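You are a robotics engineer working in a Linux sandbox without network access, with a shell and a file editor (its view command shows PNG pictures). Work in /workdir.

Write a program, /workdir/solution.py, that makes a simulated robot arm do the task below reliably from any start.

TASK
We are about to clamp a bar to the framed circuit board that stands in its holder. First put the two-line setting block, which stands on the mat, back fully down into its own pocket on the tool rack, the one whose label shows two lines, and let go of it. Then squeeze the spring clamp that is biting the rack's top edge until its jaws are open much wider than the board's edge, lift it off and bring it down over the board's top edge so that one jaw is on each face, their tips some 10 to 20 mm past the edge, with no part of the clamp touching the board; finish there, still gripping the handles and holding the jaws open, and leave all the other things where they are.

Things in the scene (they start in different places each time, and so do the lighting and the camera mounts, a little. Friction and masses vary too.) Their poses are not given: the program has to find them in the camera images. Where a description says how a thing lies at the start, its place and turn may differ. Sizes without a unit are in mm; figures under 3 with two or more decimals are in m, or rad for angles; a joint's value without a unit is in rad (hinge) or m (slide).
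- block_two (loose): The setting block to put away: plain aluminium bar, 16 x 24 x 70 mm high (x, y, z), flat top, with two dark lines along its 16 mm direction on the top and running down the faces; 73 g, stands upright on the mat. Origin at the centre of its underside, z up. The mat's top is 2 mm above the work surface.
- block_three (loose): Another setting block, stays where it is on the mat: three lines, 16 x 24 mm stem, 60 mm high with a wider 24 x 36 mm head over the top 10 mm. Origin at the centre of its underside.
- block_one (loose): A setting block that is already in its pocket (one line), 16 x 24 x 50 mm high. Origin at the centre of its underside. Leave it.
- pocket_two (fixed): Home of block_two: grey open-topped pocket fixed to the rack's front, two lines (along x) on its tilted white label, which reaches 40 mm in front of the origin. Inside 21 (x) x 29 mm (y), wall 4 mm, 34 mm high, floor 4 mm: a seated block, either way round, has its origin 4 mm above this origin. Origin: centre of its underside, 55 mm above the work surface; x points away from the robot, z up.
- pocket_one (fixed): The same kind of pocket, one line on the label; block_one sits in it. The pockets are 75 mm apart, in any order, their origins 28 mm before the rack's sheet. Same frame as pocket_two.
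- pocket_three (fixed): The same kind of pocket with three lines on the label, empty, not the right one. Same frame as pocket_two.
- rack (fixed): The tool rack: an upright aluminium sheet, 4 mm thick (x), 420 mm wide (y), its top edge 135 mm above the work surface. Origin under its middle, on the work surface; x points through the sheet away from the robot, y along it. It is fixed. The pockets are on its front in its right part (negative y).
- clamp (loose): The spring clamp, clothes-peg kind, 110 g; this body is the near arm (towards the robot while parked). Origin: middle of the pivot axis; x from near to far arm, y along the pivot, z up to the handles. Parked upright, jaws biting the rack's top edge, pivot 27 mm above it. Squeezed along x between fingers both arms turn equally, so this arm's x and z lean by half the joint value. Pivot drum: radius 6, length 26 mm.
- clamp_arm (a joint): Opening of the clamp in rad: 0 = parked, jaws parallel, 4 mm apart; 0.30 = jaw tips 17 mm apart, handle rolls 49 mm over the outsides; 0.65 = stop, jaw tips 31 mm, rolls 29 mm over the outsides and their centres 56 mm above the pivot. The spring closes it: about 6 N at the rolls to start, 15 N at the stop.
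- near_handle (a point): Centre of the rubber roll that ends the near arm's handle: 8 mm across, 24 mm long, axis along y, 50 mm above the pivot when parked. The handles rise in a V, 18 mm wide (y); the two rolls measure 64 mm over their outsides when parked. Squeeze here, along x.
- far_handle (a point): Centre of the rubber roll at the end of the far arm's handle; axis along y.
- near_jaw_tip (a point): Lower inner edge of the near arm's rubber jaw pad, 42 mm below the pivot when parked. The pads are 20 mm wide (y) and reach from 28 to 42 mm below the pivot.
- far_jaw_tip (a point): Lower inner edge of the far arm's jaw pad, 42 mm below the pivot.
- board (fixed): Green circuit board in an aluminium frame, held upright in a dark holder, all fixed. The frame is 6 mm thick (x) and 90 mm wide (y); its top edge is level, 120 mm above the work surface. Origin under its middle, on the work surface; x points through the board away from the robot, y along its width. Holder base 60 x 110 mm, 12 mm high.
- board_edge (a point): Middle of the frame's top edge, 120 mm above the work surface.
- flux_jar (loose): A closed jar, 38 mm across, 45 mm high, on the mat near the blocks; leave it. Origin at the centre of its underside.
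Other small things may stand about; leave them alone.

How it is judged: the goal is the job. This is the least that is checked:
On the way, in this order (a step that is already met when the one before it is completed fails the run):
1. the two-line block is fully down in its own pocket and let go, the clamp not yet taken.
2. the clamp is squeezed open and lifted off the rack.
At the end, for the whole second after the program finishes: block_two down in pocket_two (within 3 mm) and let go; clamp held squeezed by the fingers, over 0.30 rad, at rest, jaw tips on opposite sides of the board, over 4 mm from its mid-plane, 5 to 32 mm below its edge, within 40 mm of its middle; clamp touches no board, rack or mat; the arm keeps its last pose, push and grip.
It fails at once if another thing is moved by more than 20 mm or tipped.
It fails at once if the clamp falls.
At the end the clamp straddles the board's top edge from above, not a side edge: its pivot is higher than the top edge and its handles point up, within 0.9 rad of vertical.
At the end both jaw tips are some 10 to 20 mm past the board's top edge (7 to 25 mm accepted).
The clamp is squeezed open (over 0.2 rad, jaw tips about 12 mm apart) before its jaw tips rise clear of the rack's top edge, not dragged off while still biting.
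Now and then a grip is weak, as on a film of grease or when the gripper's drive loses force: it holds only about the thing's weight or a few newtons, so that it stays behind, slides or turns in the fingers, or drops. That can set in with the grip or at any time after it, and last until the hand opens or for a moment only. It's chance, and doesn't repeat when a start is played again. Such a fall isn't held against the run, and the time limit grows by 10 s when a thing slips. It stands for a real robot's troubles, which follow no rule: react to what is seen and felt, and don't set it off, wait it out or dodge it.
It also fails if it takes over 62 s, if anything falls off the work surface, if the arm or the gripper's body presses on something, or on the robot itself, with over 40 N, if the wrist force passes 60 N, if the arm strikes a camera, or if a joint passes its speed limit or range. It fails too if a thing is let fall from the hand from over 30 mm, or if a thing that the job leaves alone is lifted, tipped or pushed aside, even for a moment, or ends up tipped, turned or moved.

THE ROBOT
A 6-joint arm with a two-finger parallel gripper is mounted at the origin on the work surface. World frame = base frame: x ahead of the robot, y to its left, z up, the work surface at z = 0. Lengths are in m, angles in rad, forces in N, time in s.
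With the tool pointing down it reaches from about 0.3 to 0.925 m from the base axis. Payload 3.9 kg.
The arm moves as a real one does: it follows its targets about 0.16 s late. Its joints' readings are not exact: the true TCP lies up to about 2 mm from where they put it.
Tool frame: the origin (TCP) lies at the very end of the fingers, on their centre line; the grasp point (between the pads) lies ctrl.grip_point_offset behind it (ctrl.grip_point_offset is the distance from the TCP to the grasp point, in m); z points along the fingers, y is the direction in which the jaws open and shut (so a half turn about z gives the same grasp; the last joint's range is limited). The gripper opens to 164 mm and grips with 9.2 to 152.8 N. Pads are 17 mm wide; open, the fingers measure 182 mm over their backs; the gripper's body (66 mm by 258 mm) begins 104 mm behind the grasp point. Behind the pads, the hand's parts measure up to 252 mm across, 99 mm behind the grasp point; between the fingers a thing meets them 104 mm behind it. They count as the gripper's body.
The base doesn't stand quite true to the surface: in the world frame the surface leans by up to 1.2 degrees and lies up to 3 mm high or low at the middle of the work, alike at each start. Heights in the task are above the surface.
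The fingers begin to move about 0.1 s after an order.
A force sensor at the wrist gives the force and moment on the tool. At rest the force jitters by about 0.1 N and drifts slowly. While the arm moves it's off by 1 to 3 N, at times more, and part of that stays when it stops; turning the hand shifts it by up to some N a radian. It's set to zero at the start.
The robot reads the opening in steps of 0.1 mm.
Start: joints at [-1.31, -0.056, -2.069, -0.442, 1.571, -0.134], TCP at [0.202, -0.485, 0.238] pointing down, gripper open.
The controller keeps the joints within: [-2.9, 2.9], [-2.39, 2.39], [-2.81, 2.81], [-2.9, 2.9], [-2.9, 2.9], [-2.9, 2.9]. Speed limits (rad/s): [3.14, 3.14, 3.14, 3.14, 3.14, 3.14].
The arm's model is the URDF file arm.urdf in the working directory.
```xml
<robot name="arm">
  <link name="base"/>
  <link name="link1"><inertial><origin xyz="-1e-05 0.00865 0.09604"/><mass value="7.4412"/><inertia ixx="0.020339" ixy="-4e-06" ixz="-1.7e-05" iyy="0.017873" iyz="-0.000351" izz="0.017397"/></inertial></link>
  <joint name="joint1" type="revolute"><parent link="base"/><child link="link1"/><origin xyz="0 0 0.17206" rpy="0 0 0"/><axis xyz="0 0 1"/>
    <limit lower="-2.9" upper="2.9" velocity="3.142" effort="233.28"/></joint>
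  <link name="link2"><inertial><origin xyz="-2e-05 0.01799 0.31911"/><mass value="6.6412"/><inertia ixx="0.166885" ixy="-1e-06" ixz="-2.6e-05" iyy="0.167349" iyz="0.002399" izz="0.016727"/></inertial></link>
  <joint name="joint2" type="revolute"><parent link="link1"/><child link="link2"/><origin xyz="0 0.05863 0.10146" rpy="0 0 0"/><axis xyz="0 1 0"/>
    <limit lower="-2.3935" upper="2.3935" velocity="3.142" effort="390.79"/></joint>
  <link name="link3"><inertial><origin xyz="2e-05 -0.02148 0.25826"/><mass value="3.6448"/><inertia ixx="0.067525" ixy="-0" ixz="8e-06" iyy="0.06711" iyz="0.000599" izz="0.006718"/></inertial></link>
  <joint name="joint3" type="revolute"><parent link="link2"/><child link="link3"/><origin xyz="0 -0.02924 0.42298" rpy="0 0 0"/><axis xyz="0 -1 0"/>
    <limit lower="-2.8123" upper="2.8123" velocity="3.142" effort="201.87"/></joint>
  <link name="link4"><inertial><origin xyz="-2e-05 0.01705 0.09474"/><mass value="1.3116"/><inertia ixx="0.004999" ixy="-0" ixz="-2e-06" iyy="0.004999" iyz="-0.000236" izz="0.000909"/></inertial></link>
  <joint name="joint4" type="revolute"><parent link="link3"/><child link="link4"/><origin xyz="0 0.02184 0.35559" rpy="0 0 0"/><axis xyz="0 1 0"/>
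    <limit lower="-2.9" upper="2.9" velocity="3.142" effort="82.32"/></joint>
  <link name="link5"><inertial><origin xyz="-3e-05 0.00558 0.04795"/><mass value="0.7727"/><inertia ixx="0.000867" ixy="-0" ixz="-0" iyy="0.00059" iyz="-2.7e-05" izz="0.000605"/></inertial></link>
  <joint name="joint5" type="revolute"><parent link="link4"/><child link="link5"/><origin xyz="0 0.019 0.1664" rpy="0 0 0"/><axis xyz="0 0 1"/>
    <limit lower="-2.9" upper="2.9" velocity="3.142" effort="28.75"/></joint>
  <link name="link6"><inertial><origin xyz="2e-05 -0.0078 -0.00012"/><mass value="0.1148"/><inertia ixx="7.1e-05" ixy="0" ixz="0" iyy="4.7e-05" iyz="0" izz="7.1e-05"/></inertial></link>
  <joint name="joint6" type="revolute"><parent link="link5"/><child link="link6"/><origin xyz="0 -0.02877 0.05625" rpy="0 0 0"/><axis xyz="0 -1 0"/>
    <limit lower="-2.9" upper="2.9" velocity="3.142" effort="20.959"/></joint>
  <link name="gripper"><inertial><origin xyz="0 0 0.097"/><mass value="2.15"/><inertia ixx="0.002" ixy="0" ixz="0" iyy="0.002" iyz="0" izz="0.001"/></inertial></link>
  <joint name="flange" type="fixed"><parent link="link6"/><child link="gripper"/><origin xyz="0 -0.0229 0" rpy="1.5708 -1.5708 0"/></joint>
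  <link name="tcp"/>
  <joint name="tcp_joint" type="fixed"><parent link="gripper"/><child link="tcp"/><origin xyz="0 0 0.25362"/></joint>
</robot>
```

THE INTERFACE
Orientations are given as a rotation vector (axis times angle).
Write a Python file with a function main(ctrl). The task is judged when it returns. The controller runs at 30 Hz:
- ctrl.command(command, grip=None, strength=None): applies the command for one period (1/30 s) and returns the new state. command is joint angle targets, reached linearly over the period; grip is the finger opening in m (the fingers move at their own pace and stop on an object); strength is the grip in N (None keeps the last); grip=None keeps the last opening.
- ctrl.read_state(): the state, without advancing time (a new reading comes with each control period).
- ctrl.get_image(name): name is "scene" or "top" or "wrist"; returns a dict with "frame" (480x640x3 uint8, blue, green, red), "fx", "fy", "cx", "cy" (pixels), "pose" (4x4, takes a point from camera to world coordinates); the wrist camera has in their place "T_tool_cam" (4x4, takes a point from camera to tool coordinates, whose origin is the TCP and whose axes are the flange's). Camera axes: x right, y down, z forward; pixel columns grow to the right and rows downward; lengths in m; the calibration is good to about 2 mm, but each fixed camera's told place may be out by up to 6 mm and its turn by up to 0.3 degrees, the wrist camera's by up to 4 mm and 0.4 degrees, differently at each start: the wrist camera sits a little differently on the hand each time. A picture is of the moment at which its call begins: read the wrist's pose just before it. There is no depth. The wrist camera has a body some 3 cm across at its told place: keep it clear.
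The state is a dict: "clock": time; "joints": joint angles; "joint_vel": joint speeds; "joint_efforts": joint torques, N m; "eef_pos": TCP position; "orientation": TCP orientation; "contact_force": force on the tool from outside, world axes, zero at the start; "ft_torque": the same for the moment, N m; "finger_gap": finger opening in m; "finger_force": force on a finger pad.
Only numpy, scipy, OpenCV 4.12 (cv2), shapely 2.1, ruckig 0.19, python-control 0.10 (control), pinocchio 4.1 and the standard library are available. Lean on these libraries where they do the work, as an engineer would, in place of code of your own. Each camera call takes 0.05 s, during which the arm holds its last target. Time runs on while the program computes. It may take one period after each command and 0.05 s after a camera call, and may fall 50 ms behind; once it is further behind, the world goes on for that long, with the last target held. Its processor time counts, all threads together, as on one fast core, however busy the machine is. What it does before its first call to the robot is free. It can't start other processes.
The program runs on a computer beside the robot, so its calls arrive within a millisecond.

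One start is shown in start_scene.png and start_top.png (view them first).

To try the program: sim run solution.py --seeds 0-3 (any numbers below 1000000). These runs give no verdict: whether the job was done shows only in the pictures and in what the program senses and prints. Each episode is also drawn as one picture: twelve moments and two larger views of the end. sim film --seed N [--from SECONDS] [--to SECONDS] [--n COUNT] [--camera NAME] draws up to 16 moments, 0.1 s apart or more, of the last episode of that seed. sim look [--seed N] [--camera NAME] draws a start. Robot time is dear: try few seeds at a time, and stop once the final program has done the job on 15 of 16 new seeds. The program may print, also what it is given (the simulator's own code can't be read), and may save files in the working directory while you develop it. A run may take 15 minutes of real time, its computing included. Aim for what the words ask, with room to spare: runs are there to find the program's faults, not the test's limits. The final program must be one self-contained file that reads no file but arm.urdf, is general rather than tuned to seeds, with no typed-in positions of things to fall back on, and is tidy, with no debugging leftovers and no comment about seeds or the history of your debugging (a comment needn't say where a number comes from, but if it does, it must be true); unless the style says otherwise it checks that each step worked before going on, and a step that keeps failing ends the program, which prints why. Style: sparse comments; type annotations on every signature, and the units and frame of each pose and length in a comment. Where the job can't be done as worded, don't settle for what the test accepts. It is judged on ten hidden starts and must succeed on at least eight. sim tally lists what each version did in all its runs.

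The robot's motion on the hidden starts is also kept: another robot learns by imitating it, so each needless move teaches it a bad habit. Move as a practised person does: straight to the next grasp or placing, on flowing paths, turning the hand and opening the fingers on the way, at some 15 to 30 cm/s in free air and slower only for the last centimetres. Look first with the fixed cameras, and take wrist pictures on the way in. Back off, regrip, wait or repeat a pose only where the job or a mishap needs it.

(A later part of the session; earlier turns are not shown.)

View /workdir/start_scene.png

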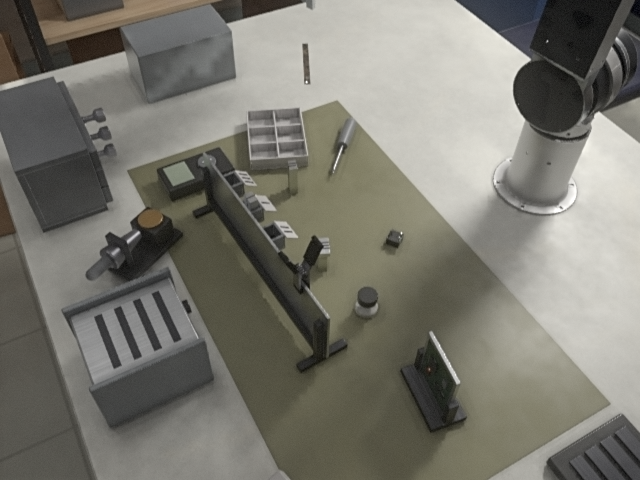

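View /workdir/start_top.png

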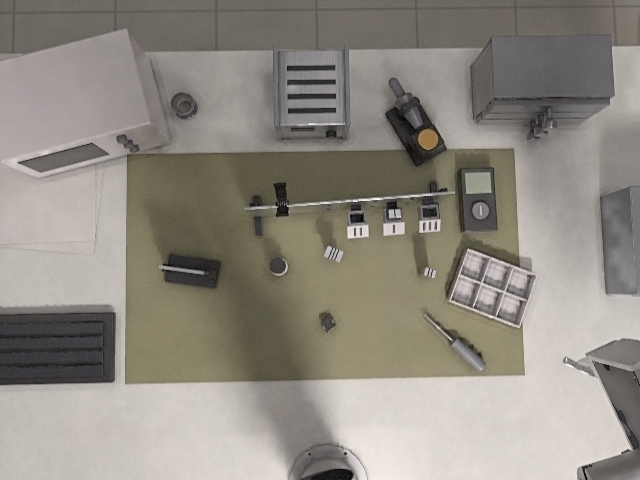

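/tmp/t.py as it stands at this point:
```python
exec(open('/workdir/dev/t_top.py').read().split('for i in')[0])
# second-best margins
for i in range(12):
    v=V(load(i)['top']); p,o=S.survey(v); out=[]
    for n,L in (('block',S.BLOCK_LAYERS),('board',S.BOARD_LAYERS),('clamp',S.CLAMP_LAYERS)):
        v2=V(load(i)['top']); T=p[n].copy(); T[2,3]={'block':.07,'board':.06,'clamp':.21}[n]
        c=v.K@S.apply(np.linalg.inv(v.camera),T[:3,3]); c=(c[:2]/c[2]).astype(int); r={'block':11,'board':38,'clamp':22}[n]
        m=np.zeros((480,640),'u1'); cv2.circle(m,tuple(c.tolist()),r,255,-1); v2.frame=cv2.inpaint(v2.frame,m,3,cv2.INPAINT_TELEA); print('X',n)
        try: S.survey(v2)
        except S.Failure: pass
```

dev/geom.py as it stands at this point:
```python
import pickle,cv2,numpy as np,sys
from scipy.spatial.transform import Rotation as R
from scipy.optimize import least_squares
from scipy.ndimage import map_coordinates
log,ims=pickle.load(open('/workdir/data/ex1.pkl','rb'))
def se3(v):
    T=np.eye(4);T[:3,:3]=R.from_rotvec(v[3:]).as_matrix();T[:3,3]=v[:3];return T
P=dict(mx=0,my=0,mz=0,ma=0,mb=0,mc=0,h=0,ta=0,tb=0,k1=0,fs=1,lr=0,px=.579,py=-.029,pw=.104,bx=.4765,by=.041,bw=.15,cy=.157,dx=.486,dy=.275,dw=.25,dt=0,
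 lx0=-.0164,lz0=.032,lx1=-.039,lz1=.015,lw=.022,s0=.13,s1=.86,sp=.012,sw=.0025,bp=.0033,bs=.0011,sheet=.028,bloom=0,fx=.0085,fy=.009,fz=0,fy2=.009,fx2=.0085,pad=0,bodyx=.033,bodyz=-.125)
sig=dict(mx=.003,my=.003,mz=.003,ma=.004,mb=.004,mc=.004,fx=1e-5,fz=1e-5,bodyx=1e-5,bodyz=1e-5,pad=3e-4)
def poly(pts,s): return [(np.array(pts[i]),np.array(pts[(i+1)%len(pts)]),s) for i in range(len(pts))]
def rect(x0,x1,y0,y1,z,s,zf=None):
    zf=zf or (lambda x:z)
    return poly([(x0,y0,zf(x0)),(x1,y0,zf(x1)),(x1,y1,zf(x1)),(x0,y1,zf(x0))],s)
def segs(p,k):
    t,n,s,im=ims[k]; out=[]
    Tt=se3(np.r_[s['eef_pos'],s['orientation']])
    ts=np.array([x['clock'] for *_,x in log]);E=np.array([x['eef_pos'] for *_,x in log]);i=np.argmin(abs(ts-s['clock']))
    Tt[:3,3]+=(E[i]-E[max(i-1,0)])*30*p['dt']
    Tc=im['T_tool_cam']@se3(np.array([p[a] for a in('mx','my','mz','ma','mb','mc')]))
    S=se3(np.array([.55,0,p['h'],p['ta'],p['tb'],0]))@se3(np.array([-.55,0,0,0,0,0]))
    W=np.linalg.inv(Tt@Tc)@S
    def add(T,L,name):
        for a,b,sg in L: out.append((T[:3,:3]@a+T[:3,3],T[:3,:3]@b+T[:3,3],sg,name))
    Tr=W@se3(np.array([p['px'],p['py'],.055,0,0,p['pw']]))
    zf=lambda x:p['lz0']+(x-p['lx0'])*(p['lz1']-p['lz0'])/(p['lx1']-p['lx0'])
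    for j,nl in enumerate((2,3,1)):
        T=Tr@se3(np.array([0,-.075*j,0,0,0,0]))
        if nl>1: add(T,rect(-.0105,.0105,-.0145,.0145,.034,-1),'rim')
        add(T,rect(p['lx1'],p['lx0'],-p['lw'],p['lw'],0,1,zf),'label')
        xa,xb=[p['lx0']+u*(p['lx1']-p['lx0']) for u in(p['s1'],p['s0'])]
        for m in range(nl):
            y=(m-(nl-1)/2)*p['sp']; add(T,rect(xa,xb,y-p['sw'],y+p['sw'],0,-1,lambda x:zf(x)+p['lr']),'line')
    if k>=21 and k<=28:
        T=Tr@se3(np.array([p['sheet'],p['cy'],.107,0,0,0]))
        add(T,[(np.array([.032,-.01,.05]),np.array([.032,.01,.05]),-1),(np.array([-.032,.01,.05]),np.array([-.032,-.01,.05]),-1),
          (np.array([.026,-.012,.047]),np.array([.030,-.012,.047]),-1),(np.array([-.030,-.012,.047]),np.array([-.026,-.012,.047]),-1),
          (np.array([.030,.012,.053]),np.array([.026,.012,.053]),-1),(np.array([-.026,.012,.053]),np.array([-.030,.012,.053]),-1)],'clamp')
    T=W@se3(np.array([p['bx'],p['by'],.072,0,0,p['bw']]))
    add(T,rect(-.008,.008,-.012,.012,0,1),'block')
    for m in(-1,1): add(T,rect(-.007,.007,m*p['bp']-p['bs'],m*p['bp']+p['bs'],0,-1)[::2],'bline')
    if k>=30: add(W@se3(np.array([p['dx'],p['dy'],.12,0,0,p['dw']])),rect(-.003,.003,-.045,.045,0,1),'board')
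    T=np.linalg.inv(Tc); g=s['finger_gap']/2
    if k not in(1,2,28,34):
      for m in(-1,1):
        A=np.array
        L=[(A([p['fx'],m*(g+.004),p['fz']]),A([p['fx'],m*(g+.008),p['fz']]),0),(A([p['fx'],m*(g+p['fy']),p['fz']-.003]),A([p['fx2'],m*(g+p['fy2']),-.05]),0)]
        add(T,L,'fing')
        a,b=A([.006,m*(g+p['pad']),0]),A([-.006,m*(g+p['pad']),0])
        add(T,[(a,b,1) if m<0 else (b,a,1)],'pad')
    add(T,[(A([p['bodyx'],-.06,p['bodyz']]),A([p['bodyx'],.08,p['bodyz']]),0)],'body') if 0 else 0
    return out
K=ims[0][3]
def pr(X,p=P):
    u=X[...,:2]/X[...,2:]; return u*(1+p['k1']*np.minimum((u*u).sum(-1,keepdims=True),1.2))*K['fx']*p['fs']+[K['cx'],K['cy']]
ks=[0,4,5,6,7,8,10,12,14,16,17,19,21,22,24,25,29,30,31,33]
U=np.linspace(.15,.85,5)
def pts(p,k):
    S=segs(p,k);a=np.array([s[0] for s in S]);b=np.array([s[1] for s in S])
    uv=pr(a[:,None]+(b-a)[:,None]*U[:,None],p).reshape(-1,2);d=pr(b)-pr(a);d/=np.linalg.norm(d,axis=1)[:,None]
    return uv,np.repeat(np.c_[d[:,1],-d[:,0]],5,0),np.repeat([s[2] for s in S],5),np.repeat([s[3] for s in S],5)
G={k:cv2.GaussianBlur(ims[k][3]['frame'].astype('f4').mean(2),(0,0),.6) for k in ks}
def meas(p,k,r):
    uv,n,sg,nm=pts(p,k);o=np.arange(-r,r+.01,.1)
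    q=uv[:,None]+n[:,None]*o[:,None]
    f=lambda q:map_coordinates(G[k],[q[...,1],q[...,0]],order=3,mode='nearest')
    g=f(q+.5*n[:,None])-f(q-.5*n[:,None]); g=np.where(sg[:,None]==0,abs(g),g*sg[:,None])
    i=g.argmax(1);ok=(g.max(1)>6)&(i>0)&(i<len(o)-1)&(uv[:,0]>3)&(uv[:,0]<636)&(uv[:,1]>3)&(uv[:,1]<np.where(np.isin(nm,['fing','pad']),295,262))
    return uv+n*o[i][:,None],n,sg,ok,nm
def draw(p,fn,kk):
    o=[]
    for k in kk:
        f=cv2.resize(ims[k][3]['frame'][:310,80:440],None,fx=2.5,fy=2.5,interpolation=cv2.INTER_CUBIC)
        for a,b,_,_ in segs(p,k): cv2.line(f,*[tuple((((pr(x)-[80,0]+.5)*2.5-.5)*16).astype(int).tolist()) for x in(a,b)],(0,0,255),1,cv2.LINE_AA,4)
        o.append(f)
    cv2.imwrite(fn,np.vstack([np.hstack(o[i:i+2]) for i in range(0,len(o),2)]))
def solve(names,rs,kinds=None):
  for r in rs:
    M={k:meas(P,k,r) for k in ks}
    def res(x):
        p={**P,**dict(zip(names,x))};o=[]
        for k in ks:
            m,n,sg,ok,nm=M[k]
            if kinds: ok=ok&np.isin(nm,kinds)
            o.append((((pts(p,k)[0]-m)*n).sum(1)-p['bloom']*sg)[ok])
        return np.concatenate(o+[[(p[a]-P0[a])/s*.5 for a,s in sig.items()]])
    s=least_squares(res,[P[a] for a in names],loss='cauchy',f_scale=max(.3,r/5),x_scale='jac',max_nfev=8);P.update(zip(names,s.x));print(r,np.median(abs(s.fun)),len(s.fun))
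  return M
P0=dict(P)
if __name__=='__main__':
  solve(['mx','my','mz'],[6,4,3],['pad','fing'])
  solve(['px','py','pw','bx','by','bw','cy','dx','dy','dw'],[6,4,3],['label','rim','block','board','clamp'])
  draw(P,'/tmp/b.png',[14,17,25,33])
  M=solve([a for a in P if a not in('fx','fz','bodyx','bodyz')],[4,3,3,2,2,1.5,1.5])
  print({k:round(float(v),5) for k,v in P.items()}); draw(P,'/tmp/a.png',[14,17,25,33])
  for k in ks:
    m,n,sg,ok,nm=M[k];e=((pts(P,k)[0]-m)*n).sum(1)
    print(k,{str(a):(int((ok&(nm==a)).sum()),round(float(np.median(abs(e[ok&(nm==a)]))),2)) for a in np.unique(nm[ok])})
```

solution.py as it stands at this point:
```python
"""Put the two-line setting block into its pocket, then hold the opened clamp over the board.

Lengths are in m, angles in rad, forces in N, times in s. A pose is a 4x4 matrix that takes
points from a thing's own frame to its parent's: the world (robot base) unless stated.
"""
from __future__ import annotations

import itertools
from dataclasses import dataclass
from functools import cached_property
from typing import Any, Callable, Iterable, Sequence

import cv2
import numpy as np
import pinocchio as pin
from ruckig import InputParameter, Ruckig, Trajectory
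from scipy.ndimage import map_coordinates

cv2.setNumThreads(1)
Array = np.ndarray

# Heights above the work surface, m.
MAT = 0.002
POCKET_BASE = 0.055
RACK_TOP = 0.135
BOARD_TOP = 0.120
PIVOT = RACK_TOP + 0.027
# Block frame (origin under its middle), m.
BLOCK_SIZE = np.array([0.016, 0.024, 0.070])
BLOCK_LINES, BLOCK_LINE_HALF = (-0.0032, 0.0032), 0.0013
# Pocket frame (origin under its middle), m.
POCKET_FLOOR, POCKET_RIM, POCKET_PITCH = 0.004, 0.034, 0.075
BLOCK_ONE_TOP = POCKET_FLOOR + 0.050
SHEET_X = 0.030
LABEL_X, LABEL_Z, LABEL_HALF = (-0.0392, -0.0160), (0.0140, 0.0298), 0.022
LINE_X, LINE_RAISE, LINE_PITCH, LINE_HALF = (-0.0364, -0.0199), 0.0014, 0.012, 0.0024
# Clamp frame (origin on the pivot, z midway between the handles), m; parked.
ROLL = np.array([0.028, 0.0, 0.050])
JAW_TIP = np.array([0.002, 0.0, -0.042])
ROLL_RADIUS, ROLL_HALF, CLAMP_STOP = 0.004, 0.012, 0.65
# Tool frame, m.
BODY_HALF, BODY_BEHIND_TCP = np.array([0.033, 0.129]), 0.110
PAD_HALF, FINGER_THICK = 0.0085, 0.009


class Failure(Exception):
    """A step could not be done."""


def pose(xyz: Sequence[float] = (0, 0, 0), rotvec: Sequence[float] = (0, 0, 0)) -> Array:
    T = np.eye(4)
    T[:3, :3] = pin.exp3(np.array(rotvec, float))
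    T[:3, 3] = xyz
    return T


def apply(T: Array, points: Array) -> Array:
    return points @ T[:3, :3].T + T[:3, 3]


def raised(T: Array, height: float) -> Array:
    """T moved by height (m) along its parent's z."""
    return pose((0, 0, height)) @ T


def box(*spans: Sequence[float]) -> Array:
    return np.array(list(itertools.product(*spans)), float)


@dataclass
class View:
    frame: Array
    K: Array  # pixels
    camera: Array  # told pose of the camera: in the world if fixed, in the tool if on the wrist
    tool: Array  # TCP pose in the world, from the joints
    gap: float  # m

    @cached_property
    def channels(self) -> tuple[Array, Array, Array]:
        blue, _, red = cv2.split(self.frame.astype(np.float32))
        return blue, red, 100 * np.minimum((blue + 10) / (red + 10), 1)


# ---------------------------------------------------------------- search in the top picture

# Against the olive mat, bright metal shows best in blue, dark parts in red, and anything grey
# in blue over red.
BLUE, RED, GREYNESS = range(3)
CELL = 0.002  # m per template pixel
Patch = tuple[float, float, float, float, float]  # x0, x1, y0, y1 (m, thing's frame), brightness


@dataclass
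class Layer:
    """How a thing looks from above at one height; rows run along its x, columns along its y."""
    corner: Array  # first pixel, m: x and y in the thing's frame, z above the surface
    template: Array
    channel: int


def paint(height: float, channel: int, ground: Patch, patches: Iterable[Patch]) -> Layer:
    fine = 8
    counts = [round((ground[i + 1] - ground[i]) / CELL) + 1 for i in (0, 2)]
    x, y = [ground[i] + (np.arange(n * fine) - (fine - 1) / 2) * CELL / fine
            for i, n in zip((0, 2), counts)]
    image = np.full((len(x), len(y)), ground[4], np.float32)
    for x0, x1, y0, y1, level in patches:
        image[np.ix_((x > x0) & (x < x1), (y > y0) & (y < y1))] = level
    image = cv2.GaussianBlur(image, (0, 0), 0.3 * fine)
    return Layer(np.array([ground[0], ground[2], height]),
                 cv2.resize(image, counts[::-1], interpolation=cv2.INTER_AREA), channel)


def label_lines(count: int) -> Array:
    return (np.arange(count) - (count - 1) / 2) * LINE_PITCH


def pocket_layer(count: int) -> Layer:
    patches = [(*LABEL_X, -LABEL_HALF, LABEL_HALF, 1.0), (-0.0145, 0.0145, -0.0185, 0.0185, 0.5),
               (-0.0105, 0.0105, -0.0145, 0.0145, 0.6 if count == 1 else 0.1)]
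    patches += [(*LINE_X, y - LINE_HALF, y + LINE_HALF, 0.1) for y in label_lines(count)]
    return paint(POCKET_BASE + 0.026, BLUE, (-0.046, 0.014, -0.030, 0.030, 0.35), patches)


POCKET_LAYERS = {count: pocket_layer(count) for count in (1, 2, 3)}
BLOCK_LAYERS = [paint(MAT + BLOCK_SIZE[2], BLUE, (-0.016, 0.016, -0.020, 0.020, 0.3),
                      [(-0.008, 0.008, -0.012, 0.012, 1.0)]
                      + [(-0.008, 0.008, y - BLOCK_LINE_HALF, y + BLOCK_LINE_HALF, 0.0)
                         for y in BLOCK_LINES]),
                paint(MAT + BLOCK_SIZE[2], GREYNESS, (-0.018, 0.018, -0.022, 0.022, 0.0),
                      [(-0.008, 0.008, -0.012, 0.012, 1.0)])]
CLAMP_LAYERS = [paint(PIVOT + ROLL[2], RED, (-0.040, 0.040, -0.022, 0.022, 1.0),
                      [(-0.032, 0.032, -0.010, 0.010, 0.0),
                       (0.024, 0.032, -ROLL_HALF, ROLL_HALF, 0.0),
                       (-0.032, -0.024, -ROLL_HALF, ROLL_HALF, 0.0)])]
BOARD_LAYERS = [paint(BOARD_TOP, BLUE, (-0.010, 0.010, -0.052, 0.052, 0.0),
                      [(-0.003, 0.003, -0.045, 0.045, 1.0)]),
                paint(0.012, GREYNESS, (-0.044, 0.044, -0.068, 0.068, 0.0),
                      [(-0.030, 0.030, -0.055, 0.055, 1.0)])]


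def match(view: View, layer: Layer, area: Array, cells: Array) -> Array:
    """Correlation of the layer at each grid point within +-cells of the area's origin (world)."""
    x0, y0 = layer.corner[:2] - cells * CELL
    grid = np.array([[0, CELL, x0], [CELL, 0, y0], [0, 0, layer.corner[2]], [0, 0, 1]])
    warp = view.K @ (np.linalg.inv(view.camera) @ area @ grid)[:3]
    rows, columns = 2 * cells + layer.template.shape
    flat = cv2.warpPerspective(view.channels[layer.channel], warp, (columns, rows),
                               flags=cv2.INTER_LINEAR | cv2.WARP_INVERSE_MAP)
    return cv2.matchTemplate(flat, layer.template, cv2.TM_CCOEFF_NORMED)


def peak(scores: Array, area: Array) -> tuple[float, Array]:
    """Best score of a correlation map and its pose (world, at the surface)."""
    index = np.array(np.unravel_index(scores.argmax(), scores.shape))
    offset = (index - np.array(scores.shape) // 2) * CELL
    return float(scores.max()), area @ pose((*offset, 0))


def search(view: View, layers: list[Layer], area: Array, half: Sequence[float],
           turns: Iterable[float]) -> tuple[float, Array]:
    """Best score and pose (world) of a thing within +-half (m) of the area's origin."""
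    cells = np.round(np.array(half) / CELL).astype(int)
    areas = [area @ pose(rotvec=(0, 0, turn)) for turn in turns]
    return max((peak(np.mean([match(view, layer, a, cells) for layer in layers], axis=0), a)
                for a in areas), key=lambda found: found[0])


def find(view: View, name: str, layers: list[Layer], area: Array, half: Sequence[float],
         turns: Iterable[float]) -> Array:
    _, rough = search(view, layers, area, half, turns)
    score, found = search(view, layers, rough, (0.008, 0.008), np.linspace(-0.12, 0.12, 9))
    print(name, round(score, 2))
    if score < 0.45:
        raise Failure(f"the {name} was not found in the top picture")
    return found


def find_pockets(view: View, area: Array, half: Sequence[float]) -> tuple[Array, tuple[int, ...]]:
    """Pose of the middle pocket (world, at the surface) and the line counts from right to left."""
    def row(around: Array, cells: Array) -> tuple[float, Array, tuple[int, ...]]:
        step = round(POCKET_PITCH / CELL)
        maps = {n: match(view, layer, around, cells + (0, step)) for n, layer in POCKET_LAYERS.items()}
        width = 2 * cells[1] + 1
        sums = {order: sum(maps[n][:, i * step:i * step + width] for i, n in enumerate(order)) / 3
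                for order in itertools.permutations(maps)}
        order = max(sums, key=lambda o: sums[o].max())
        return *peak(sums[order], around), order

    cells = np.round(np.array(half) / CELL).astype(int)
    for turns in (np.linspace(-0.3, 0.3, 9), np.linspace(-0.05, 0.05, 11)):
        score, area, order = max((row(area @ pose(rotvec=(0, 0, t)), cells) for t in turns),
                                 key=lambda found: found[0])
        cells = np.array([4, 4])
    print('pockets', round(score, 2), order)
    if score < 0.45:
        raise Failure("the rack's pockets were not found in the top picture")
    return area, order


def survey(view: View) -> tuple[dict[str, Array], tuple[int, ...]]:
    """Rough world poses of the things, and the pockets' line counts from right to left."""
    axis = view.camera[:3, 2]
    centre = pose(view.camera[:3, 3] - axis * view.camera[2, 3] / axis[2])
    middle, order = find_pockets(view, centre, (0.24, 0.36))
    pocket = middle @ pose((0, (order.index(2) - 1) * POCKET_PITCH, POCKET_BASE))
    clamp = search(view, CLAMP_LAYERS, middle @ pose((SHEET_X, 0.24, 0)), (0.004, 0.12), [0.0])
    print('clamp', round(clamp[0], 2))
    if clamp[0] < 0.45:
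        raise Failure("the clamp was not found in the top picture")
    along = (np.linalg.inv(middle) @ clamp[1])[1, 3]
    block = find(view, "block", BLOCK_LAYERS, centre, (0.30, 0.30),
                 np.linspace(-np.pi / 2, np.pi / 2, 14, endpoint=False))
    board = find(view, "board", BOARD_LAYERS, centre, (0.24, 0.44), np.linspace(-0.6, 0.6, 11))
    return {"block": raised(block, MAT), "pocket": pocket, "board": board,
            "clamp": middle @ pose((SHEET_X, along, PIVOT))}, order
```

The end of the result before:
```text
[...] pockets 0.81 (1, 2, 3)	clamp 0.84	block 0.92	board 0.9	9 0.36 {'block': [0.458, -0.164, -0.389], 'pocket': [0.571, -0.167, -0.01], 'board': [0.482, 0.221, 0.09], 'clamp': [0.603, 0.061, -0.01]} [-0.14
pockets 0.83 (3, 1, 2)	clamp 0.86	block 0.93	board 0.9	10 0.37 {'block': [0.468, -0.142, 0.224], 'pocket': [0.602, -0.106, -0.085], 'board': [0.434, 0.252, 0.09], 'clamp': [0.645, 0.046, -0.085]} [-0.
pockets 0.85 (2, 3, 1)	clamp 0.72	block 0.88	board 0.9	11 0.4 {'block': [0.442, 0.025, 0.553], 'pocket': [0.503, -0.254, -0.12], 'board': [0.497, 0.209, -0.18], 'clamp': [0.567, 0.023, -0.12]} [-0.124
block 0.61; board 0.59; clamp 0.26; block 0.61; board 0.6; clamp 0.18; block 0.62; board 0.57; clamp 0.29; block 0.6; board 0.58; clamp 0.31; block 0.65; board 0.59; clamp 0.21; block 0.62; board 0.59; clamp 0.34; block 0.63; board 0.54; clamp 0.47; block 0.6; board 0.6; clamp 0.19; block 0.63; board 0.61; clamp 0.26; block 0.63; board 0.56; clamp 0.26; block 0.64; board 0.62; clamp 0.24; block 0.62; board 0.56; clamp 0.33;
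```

```bash
cd /workdir; python3 - <<'E'
s=open('solution.py').read()
import re
s=re.sub(r"\n    print\(.*\)","",s).replace("score < 0.45","score < MIN_SCORE").replace("clamp[0] < 0.45","clamp[0] < MIN_SCORE").replace("CELL = 0.002","MIN_SCORE = 0.55\nCELL = 0.002")
open('solution.py','w').write(s)
E
cat >> solution.py <<'E'


# ---------------------------------------------------------------- tracking in wrist pictures

@dataclass
class Edges:
    """Points on a thing's edges (m, its frame). Seen along `along`, the left side is the
    brighter one where `signed`."""
    points: Array
    along: Array
    signed: Array

    def __add__(self, other: Edges) -> Edges:
        return Edges(*(np.concatenate(pair) for pair in zip(vars(self).values(), vars(other).values())))

    def moved(self, T: Array) -> Edges:
        return Edges(apply(T, self.points), self.along @ T[:3, :3].T, self.signed)


NO_EDGES = Edges(np.empty((0, 3)), np.empty((0, 3)), np.empty(0, bool))


def edge(start: Sequence[float], end: Sequence[float], signed: bool = True,
         spacing: float = 0.004) -> Edges:
    span = np.subtract(end, start)
    length = np.linalg.norm(span)
    count = max(2, round(length / spacing))
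    shares = (np.arange(count) + 1) / (count + 1)
    return Edges(start + shares[:, None] * span, np.tile(span / length, (count, 1)),
                 np.full(count, signed))


def outline(xs: Sequence[float], ys: Sequence[float], zs: Sequence[float], bright: bool,
            spacing: float = 0.004) -> Edges:
    """Upward-facing rectangle, at heights zs over xs, brighter or darker than its surround."""
    corners = [(xs[i], ys[j], zs[i]) for i, j in ((0, 0), (1, 0), (1, 1), (0, 1))]
    corners = corners if bright else corners[::-1]
    return sum((edge(a, b, True, spacing) for a, b in zip(corners, corners[1:] + corners[:1])), NO_EDGES)


def block_edges() -> Edges:
    (x, y), top = BLOCK_SIZE[:2] / 2, BLOCK_SIZE[2]
    edges = outline((-x, x), (-y, y), (top, top), True, 0.002)
    for line in BLOCK_LINES:
        low, high = line - BLOCK_LINE_HALF, line + BLOCK_LINE_HALF
        edges += edge((x, low, top), (-x, low, top), spacing=0.002)
        edges += edge((-x, high, top), (x, high, top), spacing=0.002)
    return edges


def pocket_edges(order: Sequence[int]) -> Edges:
    """All three pockets in the frame of the two-line one."""
    edges = NO_EDGES
    line_z = np.interp(LINE_X, LABEL_X, LABEL_Z) + LINE_RAISE
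    for index, count in enumerate(order):
        one = outline(LABEL_X, (-LABEL_HALF, LABEL_HALF), LABEL_Z, True, 0.006)
        for y in label_lines(count):
            one += outline(LINE_X, (y - LINE_HALF, y + LINE_HALF), line_z, False, 0.006)
        if count != 1:
            one += outline((-0.0105, 0.0105), (-0.0145, 0.0145), (POCKET_RIM,) * 2, False, 0.006)
        edges += one.moved(pose((0, (index - order.index(2)) * POCKET_PITCH, 0)))
    return edges


def opened(point: Array, angle: float) -> Array:
    """Where a point of the clamp's +x side (m, clamp frame) goes at the given opening."""
    return apply(pose(rotvec=(0, -angle / 2, 0)), point)


def clamp_edges(angle: float) -> Edges:
    """Silhouette of the rolls and handles, seen from above and a little from -y."""
    x, _, z = opened(ROLL, angle)
    outer, inner = x + ROLL_RADIUS, x - ROLL_RADIUS
    edges = edge((outer, ROLL_HALF, z), (outer, -ROLL_HALF, z), spacing=0.002)
    edges += edge((-outer, -ROLL_HALF, z), (-outer, ROLL_HALF, z), spacing=0.002)
    for left, right in ((inner, outer), (-outer, -inner)):
        edges += edge((right, -ROLL_HALF, z - 0.0035), (left, -ROLL_HALF, z - 0.0035), spacing=0.0015)
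        edges += edge((left, ROLL_HALF, z + 0.0035), (right, ROLL_HALF, z + 0.0035), spacing=0.0015)
    return edges


def board_edges() -> Edges:
    return (outline((-0.003, 0.003), (-0.045, 0.045), (BOARD_TOP,) * 2, True, 0.0025)
            + outline((-0.030, 0.030), (-0.055, 0.055), (0.012,) * 2, False, 0.008))


def finger_edges(gap: float) -> Edges:
    """Silhouette of the fingertips in the tool frame."""
    edges = NO_EDGES
    for side in (-1, 1):
        y = gap / 2
        edges += edge((side * 0.006, side * (y - 0.0002), 0), (-side * 0.006, side * (y - 0.0002), 0),
                      spacing=0.0012)
        edges += edge((PAD_HALF, side * (y + 0.003), 0), (PAD_HALF, side * (y + FINGER_THICK), 0),
                      False, 0.001)
        edges += edge((PAD_HALF, side * (y + FINGER_THICK), -0.003), (0.0061, side * (y + 0.0132), -0.050),
                      False, 0.005)
    return edges


class Picture:
    """A wrist picture prepared for finding edges."""

    def __init__(self, view: View) -> None:
        self.view = view
        grey = cv2.transform(view.frame.astype(np.float32), np.array([[0.5, 0.25, 0.25]]))
        grey = cv2.GaussianBlur(grey, (0, 0), 0.6)
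        self.dx = cv2.Sobel(grey, cv2.CV_32F, 1, 0, scale=1 / 8)
        self.dy = cv2.Sobel(grey, cv2.CV_32F, 0, 1, scale=1 / 8)

    def best_shift(self, pixels: Array, normals: Array, signed: Array, radius: Array) -> Array:
        """Whole-pixel shift within +-radius that puts most of the points on edges."""
        shifts = np.mgrid[-radius[0]:radius[0] + 1, -radius[1]:radius[1] + 1].reshape(2, -1).T
        u, v = np.moveaxis(np.round(pixels).astype(int) + shifts[:, None], 2, 0)
        u, v = u.clip(0, self.dx.shape[1] - 1), v.clip(0, self.dx.shape[0] - 1)
        slope = self.dx[v, u] * normals[:, 0] + self.dy[v, u] * normals[:, 1]
        support = np.tanh(np.where(signed, slope, np.abs(slope)) / 15).mean(axis=1)
        return shifts[np.argmax(support - 0.05 * ((shifts / radius) ** 2).sum(axis=1))]

    def snap(self, pixels: Array, normals: Array, signed: Array, reach: float) -> tuple[Array, Array]:
        """The strongest edge along each normal, in pixels, and whether there is one."""
        steps = np.arange(-reach, reach + 0.5, 1.0)
        where = (pixels[:, None] + normals[:, None] * steps[:, None]).T[::-1]
        slope = sum(map_coordinates(d, where, order=1) * n for d, n in zip((self.dx, self.dy), normals.T))
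        slope = np.where(signed, slope, np.abs(slope))
        best = slope[1:-1].argmax(axis=0) + 1
        before, top, after = (slope[best + k, np.arange(len(best))] for k in (-1, 0, 1))
        found = (top > 4) & (top >= before) & (top >= after)
        fraction = (after - before) / (2 * np.maximum(2 * top - before - after, 1e-3))
        return pixels + normals * (steps[best] + fraction.clip(-0.5, 0.5))[:, None], found


class Scene:
    """Kalman filter over the wrist camera's mount and the poses of the surface and the things.

    Each has a nominal pose in its parent and a six-number error: a shift (m, parent's axes) and
    a turn (rad, own axes). The last number of the state is the focal length's relative error.
    """
    NAMES = ("camera", "surface", "block", "pocket", "clamp", "board")

    def __init__(self, found: dict[str, Array], mount: Array) -> None:
        self.slot = {name: np.arange(6 * i, 6 * i + 6) for i, name in enumerate(self.NAMES)}
        self.x = np.zeros(6 * len(self.NAMES) + 1)
        self.P = np.diag(np.r_[self.x[1:], 0.007 ** 2])
        self.parent: dict[str, str] = {}
        self.nominal: dict[str, Array] = {}
        self.tool = np.eye(4)  # TCP pose at the last picture, world
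        surface = pose((*found["pocket"][:2, 3], 0))
        self.place("camera", "tool", mount, [0.0025] * 3 + [0.004] * 3)
        self.place("surface", "world", surface, [0.005, 0.005, 0.004, 0.012, 0.012, 0.005])
        for name, turn in (("block", 0.08), ("pocket", 0.015), ("board", 0.04)):
            self.place(name, "surface", np.linalg.inv(surface) @ found[name],
                       [0.002, 0.002, 0.0005, 0, 0, turn])
        self.place("clamp", "pocket", np.linalg.inv(found["pocket"]) @ found["clamp"],
                   [0.001, 0.003, 0.0005, 0, 0, 0.005])

    def place(self, name: str, parent: str, nominal: Array, sigma: Sequence[float]) -> None:
        slot = self.slot[name]
        self.parent[name], self.nominal[name] = parent, nominal
        self.x[slot] = self.P[slot] = self.P[:, slot] = 0
        self.loosen(name, sigma)

    def loosen(self, name: str, sigma: Sequence[float]) -> None:
        self.P[self.slot[name], self.slot[name]] += np.square(sigma)

    def local(self, name: str, x: Array | None = None) -> Array:
        """Pose in its parent."""
        error = (self.x if x is None else x)[self.slot[name]]
        T = self.nominal[name] @ pose(rotvec=error[3:])
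        T[:3, 3] += error[:3]
        return T

    def pose(self, name: str, x: Array | None = None) -> Array:
        """Pose in the world, as the joints' readings have it."""
        if name in ("world", "tool"):
            return self.tool if name == "tool" else np.eye(4)
        return self.pose(self.parent[name], x) @ self.local(name, x)

    def chain(self, name: str) -> list[int]:
        return [*self.slot[name], *self.chain(self.parent[name])] if name in self.slot else []

    def project(self, K: Array, name: str, points: Array, x: Array | None = None) -> Array:
        """Wrist-picture pixels of points (m) in the named frame."""
        x = self.x if x is None else x
        seen = apply(np.linalg.inv(self.pose("camera", x)) @ self.pose(name, x), points)
        return seen[:, :2] / np.maximum(seen[:, 2:], 0.01) * K.diagonal()[:2] * (1 + x[-1]) + K[:2, 2]

    def advance(self, tool: Array) -> None:
        """The joints' errors change as the arm moves, which looks like a shift of the surface."""
        moved = np.linalg.norm(pin.log6(np.linalg.inv(self.tool) @ tool).vector * [1, 1, 1, .2, .2, .2])
        self.loosen("surface", [0.0015 * min(moved, 0.3) ** 0.5] * 3 + [0] * 3)
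        self.tool = tool

    def clear_view(self, view: View, hulls: Iterable[tuple[str, Array]]) -> Array:
        """Mask of the pixels hidden neither by the gripper's body nor by the given hulls."""
        mask = np.zeros(view.frame.shape[:2], np.uint8)
        body_row = self.project(view.K, "tool", np.array([[-0.006, 0, 0]]))[0, 1]
        mask[4:int(body_row), 4:-4] = 1
        for name, points in hulls:
            hull = cv2.convexHull(np.round(self.project(view.K, name, points)).astype(np.int32))
            cv2.fillConvexPoly(mask, hull, 0)
        return mask

    def update(self, picture: Picture, name: str, edges: Edges, mask: Array) -> bool:
        """Fit the edges of the named thing; the estimate is kept if the picture doesn't show them."""
        K = picture.view.K
        u, v = np.round(self.project(K, name, edges.points)).astype(int).T
        shown = mask[v.clip(0, mask.shape[0] - 1), u.clip(0, mask.shape[1] - 1)] > 0
        if shown.sum() < max(16, 0.25 * len(shown)):
            return False
        points, signed = edges.points[shown], edges.signed[shown]
        pixels = self.project(K, name, points)
        tangents = self.project(K, name, points + 1e-4 * edges.along[shown]) - pixels
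        normals = tangents[:, ::-1] * (1, -1) / np.linalg.norm(tangents, axis=1, keepdims=True)
        active = [i for i in [*self.chain("camera"), *self.chain(name), -1] if self.P[i, i] > 0]
        J = np.zeros((*pixels.shape, len(self.x)))
        for i in active:
            J[..., i] = (self.project(K, name, points, self.x + 1e-6 * np.eye(len(self.x))[i]) - pixels) / 1e-6
        spread = np.sqrt(np.diag(J.mean(axis=0) @ self.P @ J.mean(axis=0).T))
        radius = np.clip(np.ceil(3 * spread + 2), 3, 22).astype(int)
        every = slice(None, None, 1 + len(points) // 100)
        guess = pixels + picture.best_shift(pixels[every], normals[every], signed[every], radius)

        # Errors shared by a picture's points: a small shift of them all, and bright areas bleeding.
        H = np.einsum("ni,nij->nj", normals, J)
        H = np.c_[H, 0.3 * normals, 0.3 * signed]
        prior = np.eye(H.shape[1])
        prior[:-3, :-3] = self.P
        misfit = np.zeros(len(points))
        for reach in (3, 2, 2):
            snapped, found = picture.snap(guess, normals, signed, reach)
            offset = ((snapped - pixels) * normals).sum(axis=1)
            for _ in range(2):
                weight = found / (1 + (misfit / 0.5) ** 2) / 0.7 ** 2
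                posterior = np.linalg.solve(np.eye(len(prior)) + prior @ (H.T * weight) @ H, prior)
                step = posterior @ H.T @ (weight * offset)
                misfit = offset - H @ step
            guess = pixels + J @ step[:-3] + 0.3 * step[-3:-1]
        if np.mean(found & (np.abs(misfit) < 0.8)) < 0.55:
            return False
        self.x += step[:-3]
        self.P = (posterior + posterior.T)[:-3, :-3] / 2
        return True


# ---------------------------------------------------------------- motion

PERIOD, PICTURE_TIME, LAG = 1 / 30, 0.05, 0.16
FAST = 0.28  # m/s
LEVER = 0.2  # m: a turn of 1 rad is paced like a move of this length


class Blocked(Failure):
    """The hand met something it should not have."""


class Stroke:
    """A jerk-limited straight move, rest to rest. Strokes that overlap in time add up to a curve."""

    def __init__(self, start: float, origin: Array, goal: Array, speed: float) -> None:
        self.start = start
        self.shift = goal[:3, 3] - origin[:3, 3]  # m, world
        self.turn = pin.log3(goal[:3, :3] @ origin[:3, :3].T)  # rad, world
        self.length = max(np.linalg.norm(self.shift), LEVER * np.linalg.norm(self.turn), 1e-5)
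        limits = InputParameter(1)
        limits.current_position, limits.target_position = [0.0], [self.length]
        limits.max_velocity, limits.max_acceleration, limits.max_jerk = [speed], [0.9], [6.0]
        self.profile = Trajectory(1)
        Ruckig(1).calculate(limits, self.profile)
        self.end = start + self.profile.duration

    def add_to(self, T: Array, clock: float) -> Array:
        share = self.profile.at_time(np.clip(clock, self.start, self.end) - self.start)[0][0] / self.length
        T = T.copy()
        T[:3, :3] = pin.exp3(share * self.turn) @ T[:3, :3]
        T[:3, 3] += share * self.shift
        return T


class Arm:
    """Streams TCP poses (world) to the controller."""

    def __init__(self, ctrl: Any) -> None:
        self.model = pin.buildModelFromUrdf("arm.urdf")
        self.data = self.model.createData()
        self.tcp = self.model.getFrameId("tcp")
        self.ctrl = ctrl
        self.state = ctrl.read_state()
        self.joints = np.array(self.state["joints"])
        self.opening: float = self.state["finger_gap"]
        self.strength: float | None = None
        self.strokes: list[Stroke] = []
        self.origin = self.goal = self.tool

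    @property
    def clock(self) -> float:
        return self.state["clock"]

    @property
    def gap(self) -> float:
        return self.state["finger_gap"]

    @property
    def force(self) -> Array:
        return np.array(self.state["contact_force"])

    @property
    def tool(self) -> Array:
        return pose(self.state["eef_pos"], self.state["orientation"])

    def solve(self, T: Array, joints: Array) -> Array:
        for _ in range(20):
            J = pin.computeFrameJacobian(self.model, self.data, joints, self.tcp)
            here = pin.updateFramePlacement(self.model, self.data, self.tcp)
            error = pin.log6(here.actInv(pin.SE3(T))).vector
            if np.abs(error).max() < 1e-6:
                return joints
            joints = joints + np.linalg.solve(J.T @ J + 1e-6 * np.eye(6), J.T @ error)
        raise Failure("a pose is out of the arm's reach")

    def move(self, goal: Array, speed: float = FAST) -> float:
        """Start towards the goal on top of any motion under way; returns the time of arrival."""
        self.strokes.append(Stroke(self.clock, self.goal, goal, speed))
        self.goal = goal
        return self.strokes[-1].end

    def halt(self) -> None:
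        self.strokes = []
        self.origin = self.goal = self.tool

    def grip(self, opening: float, strength: float | None = None) -> None:
        self.opening, self.strength = opening, strength

    def step(self, ahead: float = 0.0) -> None:
        self.state = self.ctrl.read_state()
        while self.strokes and self.strokes[0].end <= self.clock:
            self.origin = self.strokes.pop(0).add_to(self.origin, self.clock)
        target = self.origin
        for stroke in self.strokes:
            target = stroke.add_to(target, self.clock + PERIOD + ahead)
        self.joints = self.solve(target, self.joints)
        self.state = self.ctrl.command(self.joints, grip=self.opening, strength=self.strength)

    def view(self, camera: str) -> View:
        # The target stands still while a picture is taken, so it is led by half that time.
        self.step(PICTURE_TIME / 2)
        image = self.ctrl.get_image(camera)
        K = np.array([[image["fx"], 0, image["cx"]], [0, image["fy"], image["cy"]], [0, 0, 1]])
        view = View(image["frame"], K, np.array(image["T_tool_cam" if camera == "wrist" else "pose"]),
                    self.tool, self.gap)
        self.state = self.ctrl.read_state()
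        return view
E
cp solution.py dev/base.txt
cat > /tmp/t.py <<'E'
exec(open('/workdir/dev/t_top.py').read().split('for i in')[0])
np.set_printoptions(precision=2,suppress=True,linewidth=200)
def W(s,im): return S.View(im['frame'],np.array([[im['fx'],0,im['cx']],[0,im['fy'],im['cy']],[0,0,1]]),im['T_tool_cam'],S.pose(s['eef_pos'],s['orientation']),s['finger_gap'])
X=[]
for i in range(12):
    d=load(i); f,o=S.survey(V(d['top'])); w=W(d['state'],d['wrist']); sc=S.Scene(f,w.camera); sc.advance(w.tool)
    ok=sc.update(S.Picture(w),'tool',S.finger_edges(w.gap),sc.clear_view(w,[])); print(i,ok,sc.x[:6]*1e3,sc.x[-1]*100); X.append(sc.x[:6]*1e3)
print(np.mean(X,0),np.std(X,0))
log,ims=pickle.load(open('/workdir/data/ex1.pkl','rb'))
f,o=S.survey(V(load(1)['top'])); sc=S.Scene(f,w.camera)
M=dict(pocket=S.pocket_edges(o),block=S.block_edges(),clamp=S.clamp_edges(0),board=S.board_edges())
for k,(t,n,s,im) in enumerate(ims):
    if n!='wrist': continue
    t0=time.time(); w=W(s,im); sc.advance(w.tool); p=S.Picture(w); m=sc.clear_view(w,[]); r=[]
    if k in(0,3,4): r.append(sc.update(p,'tool',S.finger_edges(w.gap),m))
    r+=[n for n in M if sc.update(p,n,M[n],m)]
    print(k,int((time.time()-t0)*1e3),r,sc.x[:6]*1e3,round(sc.x[-1]*100,2),sc.x[8:11]*1e3,*[sc.pose(n)[:3,3]*1e3 for n in M])
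E
OMP_NUM_THREADS=1 python3 /tmp/t.py
```

```text
0 False [0. 0. 0. 0. 0. 0.] 0.0
1 False [0. 0. 0. 0. 0. 0.] 0.0
2 False [0. 0. 0. 0. 0. 0.] 0.0
3 False [0. 0. 0. 0. 0. 0.] 0.0
4 False [0. 0. 0. 0. 0. 0.] 0.0
5 True [-2.63 -0.03  1.92  0.08  0.46 -1.61] 0.3866614504620346
6 False [0. 0. 0. 0. 0. 0.] 0.0
7 True [ 3.18 -2.59 -0.59  1.62 -0.8   2.5 ] -0.19869157066557253
8 False [0. 0. 0. 0. 0. 0.] 0.0
9 False [0. 0. 0. 0. 0. 0.] 0.0
10 True [1.97 3.16 1.92 1.85 2.92 2.02] 0.2734722651647653
11 False [0. 0. 0. 0. 0. 0.] 0.0
[0.21 0.05 0.27 0.3  0.21 0.24] [1.3  1.18 0.75 0.65 0.86 1.01]
0 12 [False] [0. 0. 0. 0. 0. 0.] 0.0 [0. 0. 0.] [578.49 -22.39  55.  ] [475.53  49.27   2.  ] [593.46 136.75 162.  ] [485.07 285.54   0.  ]
1 4 [] [0. 0. 0. 0. 0. 0.] 0.0 [0. 0. 0.] [578.49 -22.39  55.  ] [475.53  49.27   2.  ] [593.46 136.75 162.  ] [485.07 285.54   0.  ]
2 2 [] [0. 0. 0. 0. 0. 0.] 0.0 [0. 0. 0.] [578.49 -22.39  55.  ] [475.53  49.27   2.  ] [593.46 136.75 162.  ] [485.07 285.54   0.  ]
3 6 [True] [ 2.4   2.79  0.48  2.11  1.29 -2.14] -0.03 [0. 0. 0.] [578.49 -22.39  55.  ] [475.53  49.27   2.  ] [593.46 136.75 162.  ] [485.07 285.54   0.  ]
4 4 [True] [ 2.27  3.    0.66  2.7   0.76 -1.22] -0.02 [0. 0. 0.] [578.49 -22.39  55.  ] [475.53  49.27   2.  ] [593.46 136.75 162.  ] [485.07 285.54   0.  ]
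5 9 ['pocket'] [ 2.4   3.02  0.72  2.08  0.63 -1.37] -0.01 [-1.04  1.07  3.32] [582.6  -29.56  53.94] [478.88  42.99   1.37] [596.45 129.6  161.06] [488.2  279.27  -0.4 ]
6 7 ['pocket'] [ 2.19  2.84  0.39  3.22  1.41 -1.72] 0.06 [-1.37  3.33  6.15] [581.9  -29.79  53.61] [478.08  42.84   1.5 ] [595.59 129.16 161.05] [487.34 279.12   0.23]
7 12 ['pocket', 'block'] [ 2.05  2.73  0.16  4.04  1.9  -1.65] 0.11 [-1.69  3.55  6.89] [581.67 -30.1   53.32] [477.94  41.77   1.23] [595.35 128.83 160.8 ] [487.05 278.46   0.05]
8 13 ['pocket', 'block'] [ 2.01  2.74  0.07  4.24  1.9  -1.55] 0.14 [-1.84  3.18  8.3 ] [581.62 -30.27  53.2 ] [477.83  41.63   1.17] [595.45 128.7  160.6 ] [486.94 278.3   -0.08]
9 11 ['pocket', 'block'] [ 2.    2.73 -0.    4.36  1.93 -1.52] 0.16 [-1.97  2.73  8.96] [581.6  -30.34  53.1 ] [477.8   41.59   1.04] [595.51 128.69 160.41] [486.9  278.24  -0.29]
10 9 ['pocket', 'block'] [ 1.99  2.73 -0.06  4.44  1.93 -1.5 ] 0.18 [-2.08  2.42  9.59] [581.58 -30.37  53.02] [477.77  41.57   0.95] [595.57 128.68 160.28] [486.86 278.21  -0.44]
11 10 ['pocket', 'block'] [ 1.97  2.74 -0.05  4.54  1.9  -1.48] 0.17 [-2.11  2.16  9.95] [581.58 -30.43  53.03] [477.75  41.52   0.9 ] [595.62 128.65 160.24] [486.85 278.15  -0.51]
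12 12 ['pocket', 'block'] [ 1.83  2.82  0.06  5.    1.55 -1.52] 0.09 [-2.06  1.25  9.75] [581.77 -30.63  53.15] [477.94  41.37   0.8 ] [595.82 128.55 160.21] [487.04 277.96  -0.76]
13 10 ['pocket', 'block'] [ 1.78  2.83  0.13  5.16  1.49 -1.53] 0.05 [-2.15  0.63  9.6 ] [581.84 -30.7   53.14] [478.    41.35   0.56] [595.91 128.54 160.11] [487.12 277.89  -1.06]
14 8 ['pocket', 'block'] [ 1.76  2.82  0.19  5.18  1.53 -1.52] 0.01 [-2.25  0.24  9.54] [581.86 -30.73  53.11] [478.01  41.37   0.35] [595.96 128.55 160.02] [487.15 277.88  -1.29]
16 9 ['pocket', 'block'] [ 1.7   2.88  0.22  5.41  1.26 -1.56] -0.01 [-2.26  0.23  9.56] [581.77 -30.68  53.13] [477.93  41.42   0.32] [595.86 128.6  160.03] [487.05 277.93  -1.3 ]
17 9 ['pocket'] [ 1.61  3.06  0.01  5.96  0.49 -1.6 ] 0.07 [-1.79  0.73 10.48] [581.67 -30.65  53.65] [477.84  41.42   0.87] [595.8  128.58 160.62] [486.92 277.96  -0.58]
19 7 ['pocket'] [ 1.58  3.04  0.01  6.1   0.55 -1.6 ] 0.06 [-1.76  1.35 10.65] [581.67 -30.59  53.69] [477.85  41.48   0.94] [595.77 128.58 160.76] [486.92 278.04  -0.35]
20 9 ['pocket'] [ 1.57  3.05  0.01  6.15  0.52 -1.61] 0.06 [-1.75  1.64 10.67] [581.64 -30.57  53.71] [477.83  41.5    0.97] [595.72 128.57 160.83] [486.89 278.07  -0.25]
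21 9 ['pocket', 'block'] [ 1.54  3.04 -0.    6.29  0.57 -1.65] 0.06 [-1.92  1.78 10.92] [581.55 -30.79  53.54] [477.74  41.25   0.85] [595.64 128.34 160.67] [486.79 277.84  -0.35]
22 12 ['pocket', 'block', 'clamp'] [ 1.56  3.04 -0.01  6.2   0.55 -1.71] 0.07 [-1.88  2.11 10.93] [581.5  -30.97  53.54] [477.69  41.03   0.95] [595.3  129.76 160.77] [486.73 277.64  -0.21]
23 13 ['pocket', 'block', 'clamp'] [ 1.55  3.04 -0.01  6.25  0.57 -1.71] 0.06 [-1.88  2.27 10.97] [581.49 -31.02  53.54] [477.69  40.96   0.97] [595.27 129.74 160.82] [486.72 277.59  -0.15]
24 13 ['pocket', 'block', 'clamp'] [ 1.54  3.03  0.    6.3   0.58 -1.71] 0.05 [-1.87  2.45 10.98] [581.48 -31.04  53.54] [477.7   40.93   0.99] [595.25 129.73 160.9 ] [486.72 277.57  -0.09]
25 14 ['pocket', 'block', 'clamp'] [ 1.53  3.04  0.04  6.3   0.57 -1.71] 0.04 [-1.76  2.59 11.15] [581.48 -31.07  53.66] [477.7   40.88   1.13] [595.24 129.68 161.07] [486.72 277.53   0.08]
28 11 ['pocket', 'block', 'clamp'] [ 1.54  3.03  0.04  6.23  0.58 -1.7 ] 0.04 [-1.73  2.68 11.23] [581.47 -31.04  53.69] [477.69  40.91   1.16] [595.21 129.72 161.12] [486.71 277.56   0.14]
29 11 ['block', 'clamp'] [ 1.57  3.02  0.09  6.1   0.63 -1.79] 0.03 [-1.61  2.97 10.95] [581.54 -31.19  53.79] [477.77  40.74   1.29] [595.27 129.54 161.3 ] [486.78 277.41   0.33]
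30 15 ['block', 'clamp', 'board'] [ 1.68  3.01 -0.1   5.8   0.64 -1.86] 0.14 [-1.55  3.33 10.15] [581.65 -31.25  53.75] [477.92  40.67   1.28] [595.38 129.46 161.2 ] [487.74 273.02   0.54]
31 10 ['clamp', 'board'] [ 1.75  2.99 -0.26  5.61  0.72 -1.78] 0.23 [-1.4   3.88 10.16] [581.57 -30.99  53.81] [477.86  40.95   1.4 ] [595.31 129.67 161.25] [487.79 272.75   1.02]
32 10 ['clamp', 'board'] [ 1.83  2.97 -0.37  5.39  0.85 -1.73] 0.3 [-1.23  4.45 10.45] [581.47 -30.76  53.91] [477.77  41.19   1.57] [595.21 129.83 161.38] [487.7  272.85   1.54]
33 8 ['clamp', 'board'] [ 1.89  2.94 -0.44  5.21  0.96 -1.71] 0.34 [-1.08  4.91 10.69] [581.39 -30.6   54.  ] [477.69  41.36   1.71] [595.12 129.93 161.49] [487.6  273.03   1.96]
34 5 ['board'] [ 1.79  2.94 -0.57  5.71  0.98 -1.68] 0.37 [-0.68  4.93 10.72] [581.5  -31.03  54.33] [477.82  40.91   2.04] [595.22 129.53 161.74] [487.84 272.08   2.53]
```

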